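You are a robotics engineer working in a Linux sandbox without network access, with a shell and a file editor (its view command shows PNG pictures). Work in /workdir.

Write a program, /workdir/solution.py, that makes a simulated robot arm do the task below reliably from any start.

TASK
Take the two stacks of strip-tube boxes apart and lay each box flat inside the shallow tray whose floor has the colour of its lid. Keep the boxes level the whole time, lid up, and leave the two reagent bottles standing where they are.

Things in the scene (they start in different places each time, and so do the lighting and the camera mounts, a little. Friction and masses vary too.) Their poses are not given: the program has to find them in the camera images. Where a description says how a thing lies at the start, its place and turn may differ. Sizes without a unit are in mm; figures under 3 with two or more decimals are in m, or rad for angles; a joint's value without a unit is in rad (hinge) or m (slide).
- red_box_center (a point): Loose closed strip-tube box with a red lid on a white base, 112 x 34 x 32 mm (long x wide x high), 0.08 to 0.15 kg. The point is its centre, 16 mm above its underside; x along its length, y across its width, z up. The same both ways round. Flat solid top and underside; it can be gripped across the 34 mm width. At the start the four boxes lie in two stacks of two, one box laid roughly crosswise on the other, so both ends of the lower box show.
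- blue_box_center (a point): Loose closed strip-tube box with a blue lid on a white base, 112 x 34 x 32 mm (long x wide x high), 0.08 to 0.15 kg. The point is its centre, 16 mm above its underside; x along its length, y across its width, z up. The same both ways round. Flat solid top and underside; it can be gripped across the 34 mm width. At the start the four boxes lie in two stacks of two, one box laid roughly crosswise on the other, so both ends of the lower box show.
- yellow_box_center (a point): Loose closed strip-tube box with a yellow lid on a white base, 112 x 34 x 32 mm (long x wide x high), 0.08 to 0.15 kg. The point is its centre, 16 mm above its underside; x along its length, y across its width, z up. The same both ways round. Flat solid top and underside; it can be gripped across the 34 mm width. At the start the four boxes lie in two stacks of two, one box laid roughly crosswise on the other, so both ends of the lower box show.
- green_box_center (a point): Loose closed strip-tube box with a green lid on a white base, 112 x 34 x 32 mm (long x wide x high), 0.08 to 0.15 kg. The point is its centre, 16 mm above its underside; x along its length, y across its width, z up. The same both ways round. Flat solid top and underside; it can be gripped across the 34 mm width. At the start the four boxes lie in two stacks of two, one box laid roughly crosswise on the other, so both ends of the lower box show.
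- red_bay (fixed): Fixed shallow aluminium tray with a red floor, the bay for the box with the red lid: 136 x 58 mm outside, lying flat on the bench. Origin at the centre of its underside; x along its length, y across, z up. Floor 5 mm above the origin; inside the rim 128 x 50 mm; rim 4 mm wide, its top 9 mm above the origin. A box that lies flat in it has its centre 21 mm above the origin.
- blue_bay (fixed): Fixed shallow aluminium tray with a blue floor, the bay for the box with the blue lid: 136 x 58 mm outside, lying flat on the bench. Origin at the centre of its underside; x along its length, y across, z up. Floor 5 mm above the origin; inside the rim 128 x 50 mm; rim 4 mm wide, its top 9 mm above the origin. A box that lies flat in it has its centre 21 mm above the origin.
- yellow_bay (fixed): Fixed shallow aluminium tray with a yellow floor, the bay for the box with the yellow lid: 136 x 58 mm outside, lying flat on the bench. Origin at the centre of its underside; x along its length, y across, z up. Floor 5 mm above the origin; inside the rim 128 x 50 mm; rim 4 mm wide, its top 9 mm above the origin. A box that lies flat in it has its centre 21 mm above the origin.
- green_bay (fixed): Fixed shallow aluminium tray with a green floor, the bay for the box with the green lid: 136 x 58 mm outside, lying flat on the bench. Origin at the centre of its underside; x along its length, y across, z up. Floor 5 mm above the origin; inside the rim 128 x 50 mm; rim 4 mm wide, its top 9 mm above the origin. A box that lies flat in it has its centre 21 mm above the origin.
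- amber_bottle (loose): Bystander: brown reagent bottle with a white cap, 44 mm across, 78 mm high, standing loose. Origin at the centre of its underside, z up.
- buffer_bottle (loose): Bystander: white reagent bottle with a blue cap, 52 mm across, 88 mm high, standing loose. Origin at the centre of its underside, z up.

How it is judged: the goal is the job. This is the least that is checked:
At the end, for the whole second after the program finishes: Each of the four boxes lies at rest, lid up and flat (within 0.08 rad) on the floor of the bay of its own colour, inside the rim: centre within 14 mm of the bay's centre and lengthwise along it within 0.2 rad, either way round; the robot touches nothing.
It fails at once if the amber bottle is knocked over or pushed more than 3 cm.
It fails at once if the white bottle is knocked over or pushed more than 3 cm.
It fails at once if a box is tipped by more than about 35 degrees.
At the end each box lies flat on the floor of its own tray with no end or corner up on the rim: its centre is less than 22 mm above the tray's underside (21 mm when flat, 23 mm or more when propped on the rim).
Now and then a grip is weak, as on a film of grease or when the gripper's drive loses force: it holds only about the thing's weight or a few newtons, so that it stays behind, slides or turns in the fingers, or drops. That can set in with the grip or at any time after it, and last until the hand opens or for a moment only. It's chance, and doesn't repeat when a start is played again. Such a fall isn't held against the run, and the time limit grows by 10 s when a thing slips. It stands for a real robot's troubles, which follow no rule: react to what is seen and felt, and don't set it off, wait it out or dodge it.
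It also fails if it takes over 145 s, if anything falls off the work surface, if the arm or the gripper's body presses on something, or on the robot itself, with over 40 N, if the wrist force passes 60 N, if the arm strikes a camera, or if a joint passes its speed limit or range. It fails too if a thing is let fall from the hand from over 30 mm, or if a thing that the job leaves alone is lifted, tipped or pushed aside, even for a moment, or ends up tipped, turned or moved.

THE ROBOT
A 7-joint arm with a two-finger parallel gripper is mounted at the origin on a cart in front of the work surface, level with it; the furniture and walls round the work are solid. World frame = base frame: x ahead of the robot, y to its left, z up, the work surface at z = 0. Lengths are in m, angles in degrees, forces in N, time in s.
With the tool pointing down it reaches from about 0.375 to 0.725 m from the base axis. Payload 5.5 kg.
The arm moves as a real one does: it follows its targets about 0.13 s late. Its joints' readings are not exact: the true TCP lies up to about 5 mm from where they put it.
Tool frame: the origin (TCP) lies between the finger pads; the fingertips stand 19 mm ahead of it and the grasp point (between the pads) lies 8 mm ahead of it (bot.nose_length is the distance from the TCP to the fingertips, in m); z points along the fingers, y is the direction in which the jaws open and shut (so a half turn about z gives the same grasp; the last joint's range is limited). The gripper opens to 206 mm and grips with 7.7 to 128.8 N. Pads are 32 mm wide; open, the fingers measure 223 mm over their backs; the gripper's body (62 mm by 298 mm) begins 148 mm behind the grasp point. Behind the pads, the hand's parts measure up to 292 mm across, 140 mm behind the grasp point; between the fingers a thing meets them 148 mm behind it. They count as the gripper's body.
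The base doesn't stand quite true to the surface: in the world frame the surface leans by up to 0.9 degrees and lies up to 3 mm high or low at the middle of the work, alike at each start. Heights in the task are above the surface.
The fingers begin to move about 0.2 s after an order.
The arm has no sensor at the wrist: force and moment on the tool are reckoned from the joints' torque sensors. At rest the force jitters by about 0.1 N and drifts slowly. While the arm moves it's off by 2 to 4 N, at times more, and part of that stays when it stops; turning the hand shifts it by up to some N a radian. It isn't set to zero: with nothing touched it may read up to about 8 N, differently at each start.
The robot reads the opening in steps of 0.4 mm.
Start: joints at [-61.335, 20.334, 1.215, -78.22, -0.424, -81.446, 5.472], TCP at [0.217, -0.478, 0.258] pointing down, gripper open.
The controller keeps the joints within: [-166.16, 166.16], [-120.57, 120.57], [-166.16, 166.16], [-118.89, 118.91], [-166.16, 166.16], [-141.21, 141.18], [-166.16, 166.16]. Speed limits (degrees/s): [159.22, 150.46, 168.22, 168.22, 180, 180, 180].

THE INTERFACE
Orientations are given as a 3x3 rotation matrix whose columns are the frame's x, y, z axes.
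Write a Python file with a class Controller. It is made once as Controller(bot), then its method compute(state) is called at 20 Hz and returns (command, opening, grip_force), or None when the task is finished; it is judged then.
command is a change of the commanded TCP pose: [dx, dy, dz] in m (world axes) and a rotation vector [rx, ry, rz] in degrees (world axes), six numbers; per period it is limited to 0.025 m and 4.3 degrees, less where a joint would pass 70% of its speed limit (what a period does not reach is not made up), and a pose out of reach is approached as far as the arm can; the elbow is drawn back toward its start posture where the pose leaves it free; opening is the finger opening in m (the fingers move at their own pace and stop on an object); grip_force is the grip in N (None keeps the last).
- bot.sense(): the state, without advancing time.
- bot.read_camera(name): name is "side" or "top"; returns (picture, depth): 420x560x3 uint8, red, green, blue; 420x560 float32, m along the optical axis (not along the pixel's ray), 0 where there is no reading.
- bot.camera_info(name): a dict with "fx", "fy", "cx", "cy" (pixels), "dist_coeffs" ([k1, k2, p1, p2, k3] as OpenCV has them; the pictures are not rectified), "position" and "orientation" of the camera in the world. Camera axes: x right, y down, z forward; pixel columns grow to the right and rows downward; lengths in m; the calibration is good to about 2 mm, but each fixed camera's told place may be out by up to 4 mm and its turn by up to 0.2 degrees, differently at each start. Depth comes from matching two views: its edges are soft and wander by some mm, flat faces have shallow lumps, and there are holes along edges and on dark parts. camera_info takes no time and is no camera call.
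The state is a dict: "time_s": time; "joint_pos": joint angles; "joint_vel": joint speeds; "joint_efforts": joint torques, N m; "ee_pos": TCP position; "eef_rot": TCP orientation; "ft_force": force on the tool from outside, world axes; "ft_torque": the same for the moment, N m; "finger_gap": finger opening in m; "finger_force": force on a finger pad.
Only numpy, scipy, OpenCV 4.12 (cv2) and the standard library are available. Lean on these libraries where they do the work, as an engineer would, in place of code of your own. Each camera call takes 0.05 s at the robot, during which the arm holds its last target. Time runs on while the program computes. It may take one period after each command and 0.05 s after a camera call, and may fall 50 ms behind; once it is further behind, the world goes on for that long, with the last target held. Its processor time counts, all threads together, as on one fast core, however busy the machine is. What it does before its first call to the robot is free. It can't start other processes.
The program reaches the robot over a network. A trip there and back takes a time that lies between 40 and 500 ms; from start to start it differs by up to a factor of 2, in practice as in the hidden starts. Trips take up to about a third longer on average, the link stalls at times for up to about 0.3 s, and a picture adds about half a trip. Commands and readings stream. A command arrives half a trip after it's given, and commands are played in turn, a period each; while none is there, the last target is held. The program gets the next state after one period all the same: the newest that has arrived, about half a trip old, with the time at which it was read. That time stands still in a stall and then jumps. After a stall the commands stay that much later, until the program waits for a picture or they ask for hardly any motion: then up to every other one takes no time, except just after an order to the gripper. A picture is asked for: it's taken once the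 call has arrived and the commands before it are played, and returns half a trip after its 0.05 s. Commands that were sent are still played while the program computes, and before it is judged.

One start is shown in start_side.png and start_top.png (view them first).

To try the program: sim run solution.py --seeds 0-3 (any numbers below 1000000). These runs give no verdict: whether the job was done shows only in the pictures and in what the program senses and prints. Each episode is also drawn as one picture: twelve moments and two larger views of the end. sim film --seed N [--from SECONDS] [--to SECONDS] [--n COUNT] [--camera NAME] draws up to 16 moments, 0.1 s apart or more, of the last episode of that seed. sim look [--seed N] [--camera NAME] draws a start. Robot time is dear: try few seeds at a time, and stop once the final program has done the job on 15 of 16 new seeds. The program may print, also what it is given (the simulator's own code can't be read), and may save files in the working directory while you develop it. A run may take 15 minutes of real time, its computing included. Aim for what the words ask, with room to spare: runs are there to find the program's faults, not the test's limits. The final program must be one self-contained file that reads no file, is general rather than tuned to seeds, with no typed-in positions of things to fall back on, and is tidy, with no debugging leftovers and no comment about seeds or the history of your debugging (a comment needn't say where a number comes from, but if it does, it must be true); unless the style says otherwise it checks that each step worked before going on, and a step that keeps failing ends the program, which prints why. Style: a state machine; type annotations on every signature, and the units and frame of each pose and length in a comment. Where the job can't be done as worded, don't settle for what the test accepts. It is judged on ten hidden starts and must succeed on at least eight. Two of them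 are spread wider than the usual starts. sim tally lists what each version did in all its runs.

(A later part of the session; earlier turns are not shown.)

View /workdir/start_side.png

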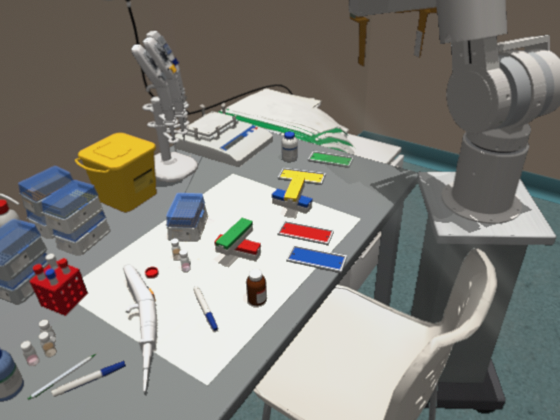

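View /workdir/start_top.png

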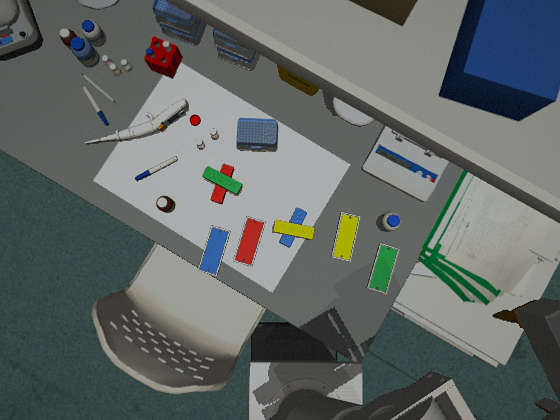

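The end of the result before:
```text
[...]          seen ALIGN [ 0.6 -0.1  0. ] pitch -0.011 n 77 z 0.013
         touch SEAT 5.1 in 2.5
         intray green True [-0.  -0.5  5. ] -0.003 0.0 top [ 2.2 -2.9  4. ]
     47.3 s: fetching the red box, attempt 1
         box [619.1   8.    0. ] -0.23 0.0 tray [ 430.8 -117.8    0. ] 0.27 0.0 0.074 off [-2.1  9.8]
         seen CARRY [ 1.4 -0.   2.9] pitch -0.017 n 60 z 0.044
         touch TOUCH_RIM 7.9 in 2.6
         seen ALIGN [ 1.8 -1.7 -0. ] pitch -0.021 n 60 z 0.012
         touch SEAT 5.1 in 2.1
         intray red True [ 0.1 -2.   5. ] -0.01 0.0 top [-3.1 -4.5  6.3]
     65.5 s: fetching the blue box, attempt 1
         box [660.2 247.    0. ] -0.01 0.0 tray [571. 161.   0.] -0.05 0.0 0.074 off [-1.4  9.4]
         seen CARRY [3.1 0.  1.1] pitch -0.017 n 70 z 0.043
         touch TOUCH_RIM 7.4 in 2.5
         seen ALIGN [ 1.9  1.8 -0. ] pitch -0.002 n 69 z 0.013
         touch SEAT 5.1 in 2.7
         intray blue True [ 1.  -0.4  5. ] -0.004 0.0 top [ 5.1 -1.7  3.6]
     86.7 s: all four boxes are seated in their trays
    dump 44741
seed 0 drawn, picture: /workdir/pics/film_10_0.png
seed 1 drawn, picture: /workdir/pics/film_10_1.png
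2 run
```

View /workdir/pics/film_10_0.png

```bash
cd /workdir; sim run dev.py --seeds 2-7
```

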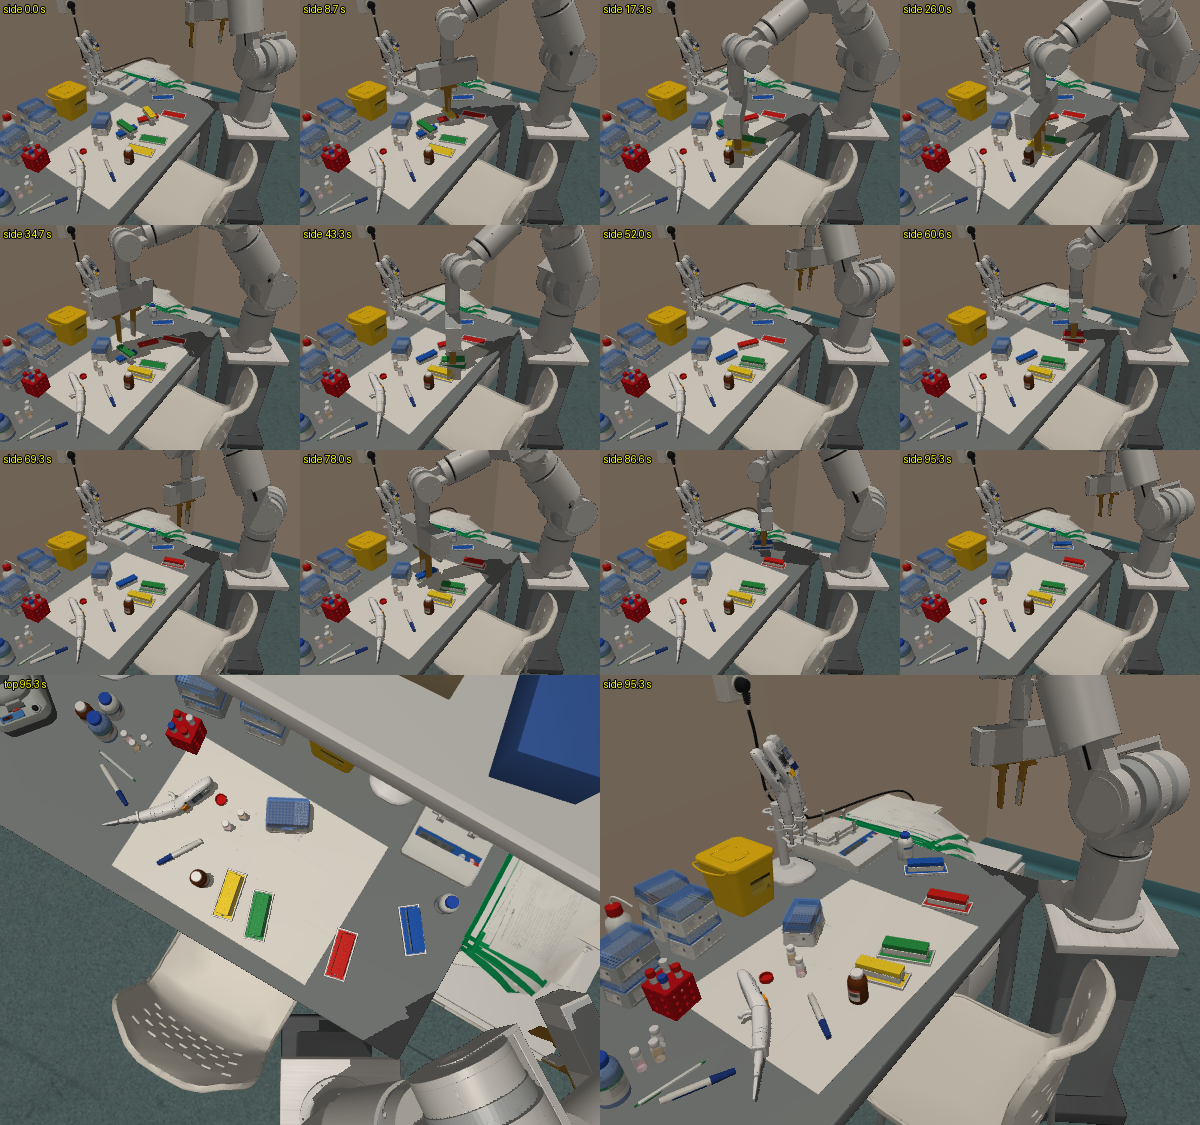

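```text
seed 2: ran (106.56 s, 1.31 s of it while the program computed)
  peaks (forces smoothed over 0.04 s; joint_speed as a share of its limit): {'wrist_N': 33.37, 'joint_speed': 0.35}
  printed:
      2.3 s: fetching the yellow box, attempt 1
         box [627.1 351.9  32. ] 0.44 0.0 tray [460.8 264.5   0. ] -0.21 0.0 0.074 off [0. 0.]
         touch GAUGE 61.0 in 4.8
         seen CARRY [ 0.3 -0.  -5.5] pitch 0.005 n 84 z 0.062
         touch TOUCH_RIM 7.9 in 3.1
         seen ALIGN [-3.3  9.   0. ] pitch 0.009 n 81 z 0.013
         seen ALIGN [1.3 1.1 0. ] pitch 0.016 n 83 z 0.014
         touch SEAT 5.2 in 3.1
         intray yellow True [ 1.2 -2.4  5. ] 0.001 0.0 top [ 2.5 -6.1  3.7]
     35.4 s: fetching the green box, attempt 1
         box [645.9 -49.4  32. ] 1.08 0.0 tray [ 510.7 -133.6    0. ] 0.08 0.0 0.074 off [0.1 8.9]
         seen CARRY [11.7  0.   3.3] pitch -0.013 n 49 z 0.066
         touch TOUCH_RIM 8.6 in 3.1
         seen ALIGN [10.  -5.4 -0. ] pitch -0.005 n 56 z 0.014
         seen ALIGN [-0.6  0.2 -0. ] pitch -0.011 n 57 z 0.013
         touch SEAT 5.2 in 3.1
         intray green True [-0.1 -0.7  5. ] -0.009 0.0 top [-1.  -4.3  2.7]
     57.7 s: fetching the red box, attempt 1
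         box [625.9 350.3   0. ] -1.03 0.0 tray [426.6  44.8   0. ] -0.25 0.0 0.074 off [12.3  5.1]
         seen CARRY [-4.2 -0.   1.4] pitch 0.014 n 69 z 0.106
         touch TOUCH_RIM 9.3 in 2.7
         seen ALIGN [-2.9 -1.2  0. ] pitch 0.003 n 69 z 0.014
         seen ALIGN [ 0.7 -1.1 -0. ] pitch 0.006 n 68 z 0.014
         touch SEAT 5.0 in 2.4
         intray red True [0.6 0.6 5. ] 0.005 0.0 top [2.3 0.8 1.4]
     82.3 s: fetching the blue box, attempt 1
         box [643.2 -43.9   0. ] -0.58 0.0 tray [555.8 101.9   0. ] -0.27 0.0 0.074 off [10.4  4.8]
         seen CARRY [-3.6 -0.   3.5] pitch 0.028 n 64 z 0.045
         touch TOUCH_RIM 7.9 in 2.9
         seen ALIGN [-4.   3.6  0. ] pitch 0.019 n 65 z 0.015
         seen ALIGN [ 0.6 -2.   0. ] pitch 0.021 n 63 z 0.013
         touch SEAT 5.1 in 2.9
         intray blue True [ 2.7 -0.9  5. ] -0.002 0.0 top [ 5.8 -1.4  4.5]
    104.3 s: all four boxes are seated in their trays
    dump 43174
seed 3: ran (107.92 s, 1.7 s of it while the program computed)
  peaks (forces smoothed over 0.04 s; joint_speed as a share of its limit): {'wrist_N': 26.17, 'joint_speed': 0.5}
  printed:
      2.0 s: fetching the yellow box, attempt 1
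         box [575.  199.8  32. ] -0.89 0.0 tray [456.9 258.    0. ] 0.01 0.0 0.074 off [0. 0.]
         touch GAUGE 62.5 in 3.8
         seen CARRY [3.7 0.  2.7] pitch -0.027 n 83 z 0.067
         touch TOUCH_RIM None in 3.9
     20.0 s: the yellow box was not felt on the rim
         intray yellow False [ 0.5 -3.   5. ] 0.296 0.0 top [2.1 2.9 3.4]
     24.1 s: fetching the green box, attempt 1
         box [696.4  24.8  32. ] -1.12 0.0 tray [ 527.5 -235.6    0. ] 0.28 0.0 0.074 off [0. 0.]
         seen CARRY [-0.4  0.   3.1] pitch -0.005 n 49 z 0.067
         touch TOUCH_RIM 6.7 in 2.9
         seen ALIGN [ 2.  -1.8 -0. ] pitch -0.005 n 44 z 0.014
         touch SEAT 5.2 in 2.0
         intray green True [ 0.4 -1.5  5. ] -0.008 0.0 top [-3.6 -3.6  1.5]
     44.0 s: fetching the yellow box, attempt 2
         box [457.5 255.1   5. ] 0.31 0.0 tray [456.9 258.    0. ] 0.01 0.0 0.074 off [ 1.9 -1.1]
         seen CARRY [ 1.  -0.   0.2] pitch -0.024 n 84 z 0.043
         touch TOUCH_RIM 5.0 in 3.1
         seen ALIGN [0.3 4.4 0. ] pitch -0.01 n 81 z 0.013
         seen ALIGN [0.5 0.1 0. ] pitch -0.01 n 84 z 0.013
         touch SEAT 5.1 in 2.9
         intray yellow True [ 0.  -1.1  5. ] 0.003 0.0 top [ 5.1 -3.1 -0.3]
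     65.5 s: fetching the red box, attempt 1
         box [690.6  25.1   0. ] 0.72 0.0 tray [ 468.8 -138.8    0. ] 0.05 0.0 0.074 off [2.7 0.9]
         seen CARRY [ 2. -0.  1.] pitch 0.0 n 60 z 0.043
         touch TOUCH_RIM 9.6 in 2.5
         seen ALIGN [ 1.7 -1.8  0. ] pitch 0.014 n 61 z 0.012
         touch SEAT 5.0 in 2.7
         intray red True [ 1.4 -1.1  5. ] -0.004 0.0 top [ 2.1 -2.3  2.1]
     85.0 s: fetching the blue box, attempt 1
         box [581.4 202.1   0. ] 0.52 0.0 tray [526.5  88.9   0. ] -0.2 0.0 0.074 off [3.1 0.3]
         seen CARRY [-0.2  0.  -0.7] pitch 0.021 n 65 z 0.041
         touch TOUCH_RIM 7.4 in 2.8
         seen ALIGN [ 0.2  2.  -0. ] pitch 0.01 n 62 z 0.012
         touch SEAT 5.1 in 2.7
         intray blue True [ 1.7 -0.2  5. ] -0.003 0.0 top [ 1.9 -1.5  3. ]
    105.8 s: all four boxes are seated in their trays
    dump 44725
seed 4: ran (116.62 s, 1.69 s of it while the program computed)
  peaks (forces smoothed over 0.04 s; joint_speed as a share of its limit): {'wrist_N': 36.76, 'joint_speed': 0.43}
  printed:
      2.0 s: fetching the yellow box, attempt 1
         box [660.5 192.6  32. ] 1.45 0.0 tray [453.8 266.3   0. ] -0.02 0.0 0.074 off [0. 0.]
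         touch GAUGE 62.2 in 5.2
         seen CARRY [-2.1  0.  -1.9] pitch -0.028 n 81 z 0.062
         touch TOUCH_RIM 6.0 in 3.4
         seen ALIGN [-4.6  6.7  0. ] pitch -0.011 n 80 z 0.013
         seen ALIGN [-0.5  0.6  0. ] pitch -0.01 n 81 z 0.013
         touch SEAT 5.0 in 2.7
         intray yellow True [ 0.9 -1.   5. ] -0.009 0.0 top [2.2 0.7 2.7]
     33.0 s: fetching the green box, attempt 1
         box [593.3  22.8  32. ] 1.31 0.0 tray [459.5 -59.5   0. ] -0.08 0.0 0.074 off [-3.3  6.6]
         seen CARRY [7.  0.  2.9] pitch -0.022 n 56 z 0.066
         touch TOUCH_RIM 7.3 in 2.7
         seen ALIGN [ 5.9 -1.5  0. ] pitch -0.008 n 50 z 0.014
         seen ALIGN [ 0.  -0.6  0. ] pitch -0.01 n 53 z 0.013
         touch SEAT 5.0 in 2.6
         intray green True [-0.3 -1.1  5. ] -0.004 0.0 top [ 2.8 -3.3  2. ]
     54.6 s: fetching the red box, attempt 1
         box [593.6  26.3   0. ] -0.05 0.0 tray [ 410.  -155.2    0. ] -0.25 0.0 0.074 off [-1.7  5.6]
         seen CARRY [4.3 0.  0.3] pitch -0.019 n 58 z 0.043
         touch TOUCH_RIM 7.5 in 2.9
         seen ALIGN [ 3.4 -0.8  0. ] pitch -0.004 n 57 z 0.012
         seen ALIGN [-0.4  0.5 -0. ] pitch -0.003 n 58 z 0.014
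         touch SEAT 5.0 in 2.8
         intray red True [-0.4 -0.4  5. ] -0.006 0.0 top [-0.9 -4.2  3.4]
     76.3 s: fetching the blue box, attempt 1
         box [661.4 193.5   0. ] -0.28 0.0 tray [487.1 150.1   0. ] -0.2 0.0 0.074 off [-2.2  5.3]
         seen CARRY [ 3.7 -0.   1.4] pitch -0.007 n 68 z 0.043
         touch TOUCH_RIM None in 4.0
     90.2 s: the blue box was not felt on the rim
         intray blue False [ 2.9 -3.9  5. ] 0.28 0.0 top [1.9 0.3 8.1]
     94.1 s: fetching the blue box, attempt 2
         box [489.1 145.6   5. ] 0.08 0.0 tray [487.1 150.1   0. ] -0.2 0.012 0.074 off [-2.2  5.3]
         seen CARRY [ 0.4 -0.   2.5] pitch -0.025 n 66 z 0.045
         touch TOUCH_RIM 4.9 in 3.3
         seen ALIGN [-0.3  2.1  0. ] pitch -0.023 n 68 z 0.014
         touch SEAT 5.2 in 2.9
         intray blue True [ 0.5 -0.8  5. ] -0.028 0.0 top [-1.  -0.3  2. ]
    114.4 s: all four boxes are seated in their trays
    dump 44921
seed 5: ran (111.7 s, 1.59 s of it while the program computed)
  peaks (forces smoothed over 0.04 s; joint_speed as a share of its limit): {'wrist_N': 27.98, 'joint_speed': 0.5}
  printed:
      2.2 s: fetching the yellow box, attempt 1
         box [647.4  31.   32. ] -1.58 0.0 tray [ 409.5 -198.8    0. ] -0.16 0.0 0.074 off [0. 0.]
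         touch GAUGE 61.5 in 4.8
         seen CARRY [10. -0.  0.] pitch 0.003 n 60 z 0.064
         touch TOUCH_RIM 7.7 in 2.9
         seen ALIGN [ 5.3  4.9 -0. ] pitch -0.002 n 60 z 0.014
         seen ALIGN [ 0.2 -0.7  0. ] pitch -0.004 n 60 z 0.013
         touch SEAT 4.8 in 2.4
         intray yellow True [ 1.7 -0.9  5. ] -0.015 0.0 top [ 1.8 -1.9  5.6]
     30.1 s: fetching the green box, attempt 1
         box [618.1 230.9  32. ] -1.18 0.0 tray [446.4  13.9   0. ] 0.21 0.0 0.074 off [4.8 4.2]
         lowforce 36.1 CARRY 11.468145847320557 0.034103999999999995
     36.7 s: the green box has slipped out of the fingers
     40.6 s: fetching the green box, attempt 2
         box [613.2 230.5  32. ] -1.18 0.0 tray [446.4  13.9   0. ] 0.21 0.0 0.074 off [4.8 4.2]
         seen CARRY [-1.5  0.   1.6] pitch -0.008 n 61 z 0.066
         touch TOUCH_RIM 8.4 in 2.8
         seen ALIGN [-4.  -3.2  0. ] pitch -0.005 n 63 z 0.013
         seen ALIGN [ 0.9  3.2 -0. ] pitch -0.008 n 63 z 0.013
         seen ALIGN [ 0.5 -0.6 -0. ] pitch -0.007 n 62 z 0.013
         touch SEAT 5.0 in 2.4
         intray green True [-0.   0.2  5. ] -0.023 0.0 top [-2.1  1.6  3.7]
     63.4 s: fetching the red box, attempt 1
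         box [613.7 233.7   0. ] 0.11 0.0 tray [457.1 269.    0. ] -0.13 0.0 0.074 off [6.  2.3]
         seen CARRY [ 1.2  0.  -1.1] pitch -0.005 n 84 z 0.04
         touch TOUCH_RIM 7.6 in 3.5
         seen ALIGN [-0.6  2.9 -0. ] pitch 0.002 n 80 z 0.013
         touch SEAT 5.1 in 3.1
         intray red True [ 1.  -0.5  5. ] -0.0 0.0 top [-1.2  0.9  2.1]
     87.1 s: fetching the blue box, attempt 1
         box [652.3  28.5   0. ] 0.41 0.0 tray [541.9 -96.1   0. ] -0.27 0.0 0.074 off [6.  3.1]
         seen CARRY [ 2.9  0.  -0.3] pitch 0.0 n 57 z 0.041
         touch TOUCH_RIM 7.7 in 3.2
         seen ALIGN [ 1.4  1.9 -0. ] pitch -0.0 n 56 z 0.013
         touch SEAT 5.1 in 3.0
         intray blue True [ 1.3 -2.3  5. ] -0.011 0.0 top [ 1.9 -2.4  3.4]
    109.4 s: all four boxes are seated in their trays
    dump 42279
seed 6: ran (100.57 s, 1.28 s of it while the program computed)
  peaks (forces smoothed over 0.04 s; joint_speed as a share of its limit): {'wrist_N': 32.3, 'joint_speed': 0.37}
  printed:
      2.3 s: fetching the yellow box, attempt 1
         box [525.1  47.2  32. ] 0.76 0.0 tray [441.2 267.5   0. ] 0.21 0.0 0.074 off [0. 0.]
         touch GAUGE 61.8 in 3.9
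         seen CARRY [ 0.2  0.  -1.5] pitch -0.036 n 82 z 0.065
         touch TOUCH_RIM 7.9 in 3.7
         seen ALIGN [-0.1  3.   0. ] pitch -0.015 n 82 z 0.012
         touch SEAT 5.1 in 3.0
         intray yellow True [0.9 0.2 5. ] -0.0 0.0 top [ 5.6 -1.7  2.1]
     30.1 s: fetching the green box, attempt 1
         box [619.  243.1  32. ] 1.08 0.0 tray [ 470.1 -197.8    0. ] 0.17 0.0 0.074 off [-0.6  2.7]
         seen CARRY [4.7 0.  4. ] pitch -0.012 n 40 z 0.069
         touch TOUCH_RIM 6.8 in 3.9
         seen ALIGN [ 3.1 -3.2 -0. ] pitch -0.012 n 55 z 0.014
         seen ALIGN [ 0.4 -1.5  0. ] pitch -0.008 n 54 z 0.012
         touch SEAT 4.9 in 3.1
         intray green True [0.6 1.3 5. ] -0.01 0.0 top [ 3.9 -0.9  0.7]
     54.4 s: fetching the red box, attempt 1
         box [621.2 236.4   0. ] -0.79 0.0 tray [497.8 163.9   0. ] -0.07 0.0 0.074 off [0.6 1.2]
         seen CARRY [ 4.   0.  -0.4] pitch -0.013 n 75 z 0.041
         touch TOUCH_RIM 8.1 in 2.7
         seen ALIGN [ 1.9  3.6 -0. ] pitch -0.008 n 77 z 0.014
         seen ALIGN [ 0.6 -0.1  0. ] pitch -0.003 n 77 z 0.013
         touch SEAT 5.2 in 3.1
         intray red True [-0.  -0.7  5. ] -0.004 0.0 top [0.2 1.1 2. ]
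     77.4 s: fetching the blue box, attempt 1
         box [525.   49.2   0. ] -0.58 0.0 tray [424.2 -51.8   0. ] -0.1 0.0 0.074 off [5.3 3.1]
         seen CARRY [-0.1 -0.   4.2] pitch -0.004 n 64 z 0.045
         touch TOUCH_RIM 7.4 in 3.2
         seen ALIGN [ 0.3 -2.7  0. ] pitch 0.001 n 63 z 0.012
         touch SEAT 5.0 in 3.2
         intray blue True [1.1 0.4 5. ] -0.002 0.0 top [-1.  -2.3  1.3]
     98.3 s: all four boxes are seated in their trays
    dump 43146
seed 7: ran (100.53 s, 1.48 s of it while the program computed)
  peaks (forces smoothed over 0.04 s; joint_speed as a share of its limit): {'wrist_N': 33.6, 'joint_speed': 0.46}
  printed:
      2.2 s: fetching the yellow box, attempt 1
         box [616.1  46.   32. ] -1.67 -0.0 tray [ 577.5 -152.4    0. ] -0.13 0.0 0.074 off [0. 0.]
         touch GAUGE 61.4 in 4.6
         seen CARRY [9.4 0.  1.2] pitch 0.008 n 57 z 0.064
         touch TOUCH_RIM 7.2 in 3.0
         seen ALIGN [ 9.3  1.7 -0. ] pitch -0.008 n 58 z 0.013
         seen ALIGN [1.2 3.5 0. ] pitch 0.0 n 57 z 0.013
         seen ALIGN [-0.1 -0.8  0. ] pitch -0.006 n 58 z 0.013
         touch SEAT 5.1 in 2.3
         intray yellow True [ 1.1 -0.7  5. ] -0.01 0.0 top [ 2.  -3.4  1.7]
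     30.9 s: fetching the green box, attempt 1
         box [605.6 192.9  32. ] 1.57 -0.0 tray [451.8 258.9   0. ] 0.04 0.0 0.074 off [6.9 1.2]
         seen CARRY [-5.6 -0.  -2.4] pitch -0.027 n 33 z 0.061
         touch TOUCH_RIM 7.9 in 3.4
         seen ALIGN [-5.9  4.7  0. ] pitch -0.002 n 46 z 0.014
         seen ALIGN [-0.4  0.9  0. ] pitch -0.011 n 46 z 0.015
         touch SEAT 5.0 in 2.5
         intray green True [ 1.1 -2.2  5. ] 0.002 0.0 top [ 4.2 -1.   3.1]
     54.7 s: fetching the red box, attempt 1
         box [605.7 196.    0. ] -0.1 0.0 tray [476.3 120.7   0. ] -0.16 0.0 0.074 off [2.1 4.3]
         seen CARRY [ 2.4  0.  -0.1] pitch 0.011 n 73 z 0.041
         touch TOUCH_RIM 7.9 in 2.7
         seen ALIGN [ 0.9  4.1 -0. ] pitch 0.004 n 72 z 0.014
         seen ALIGN [ 0.8 -2.   0. ] pitch 0.012 n 71 z 0.013
         touch SEAT 5.1 in 2.8
         intray red True [-0.1 -0.5  5. ] 0.002 0.0 top [-1.7 -4.   2.9]
     77.4 s: fetching the blue box, attempt 1
         box [616.3  43.7   0. ] 0.08 0.0 tray [425.5 -11.    0. ] 0.19 0.0 0.074 off [2.7 5.5]
         seen CARRY [ 1.6 -0.   1.5] pitch -0.007 n 61 z 0.043
         touch TOUCH_RIM 8.6 in 3.0
         seen ALIGN [ 0.9 -3.4  0. ] pitch -0.011 n 58 z 0.012
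         seen ALIGN [-0.3  1.3  0. ] pitch -0.018 n 58 z 0.014
         touch SEAT 5.1 in 2.4
         intray blue True [ 0.  -1.4  5. ] -0.013 0.0 top [ 3.2 -1.6  3.5]
     98.3 s: all four boxes are seated in their trays
    dump 44926
seed 2 drawn, picture: /workdir/pics/film_16_2.png
seed 3 drawn, picture: /workdir/pics/film_16_3.png
seed 4 drawn, picture: /workdir/pics/film_16_4.png
seed 5 drawn, picture: /workdir/pics/film_16_5.png
seed 6 drawn, picture: /workdir/pics/film_16_6.png
seed 7 drawn, picture: /workdir/pics/film_16_7.png
6 run
```

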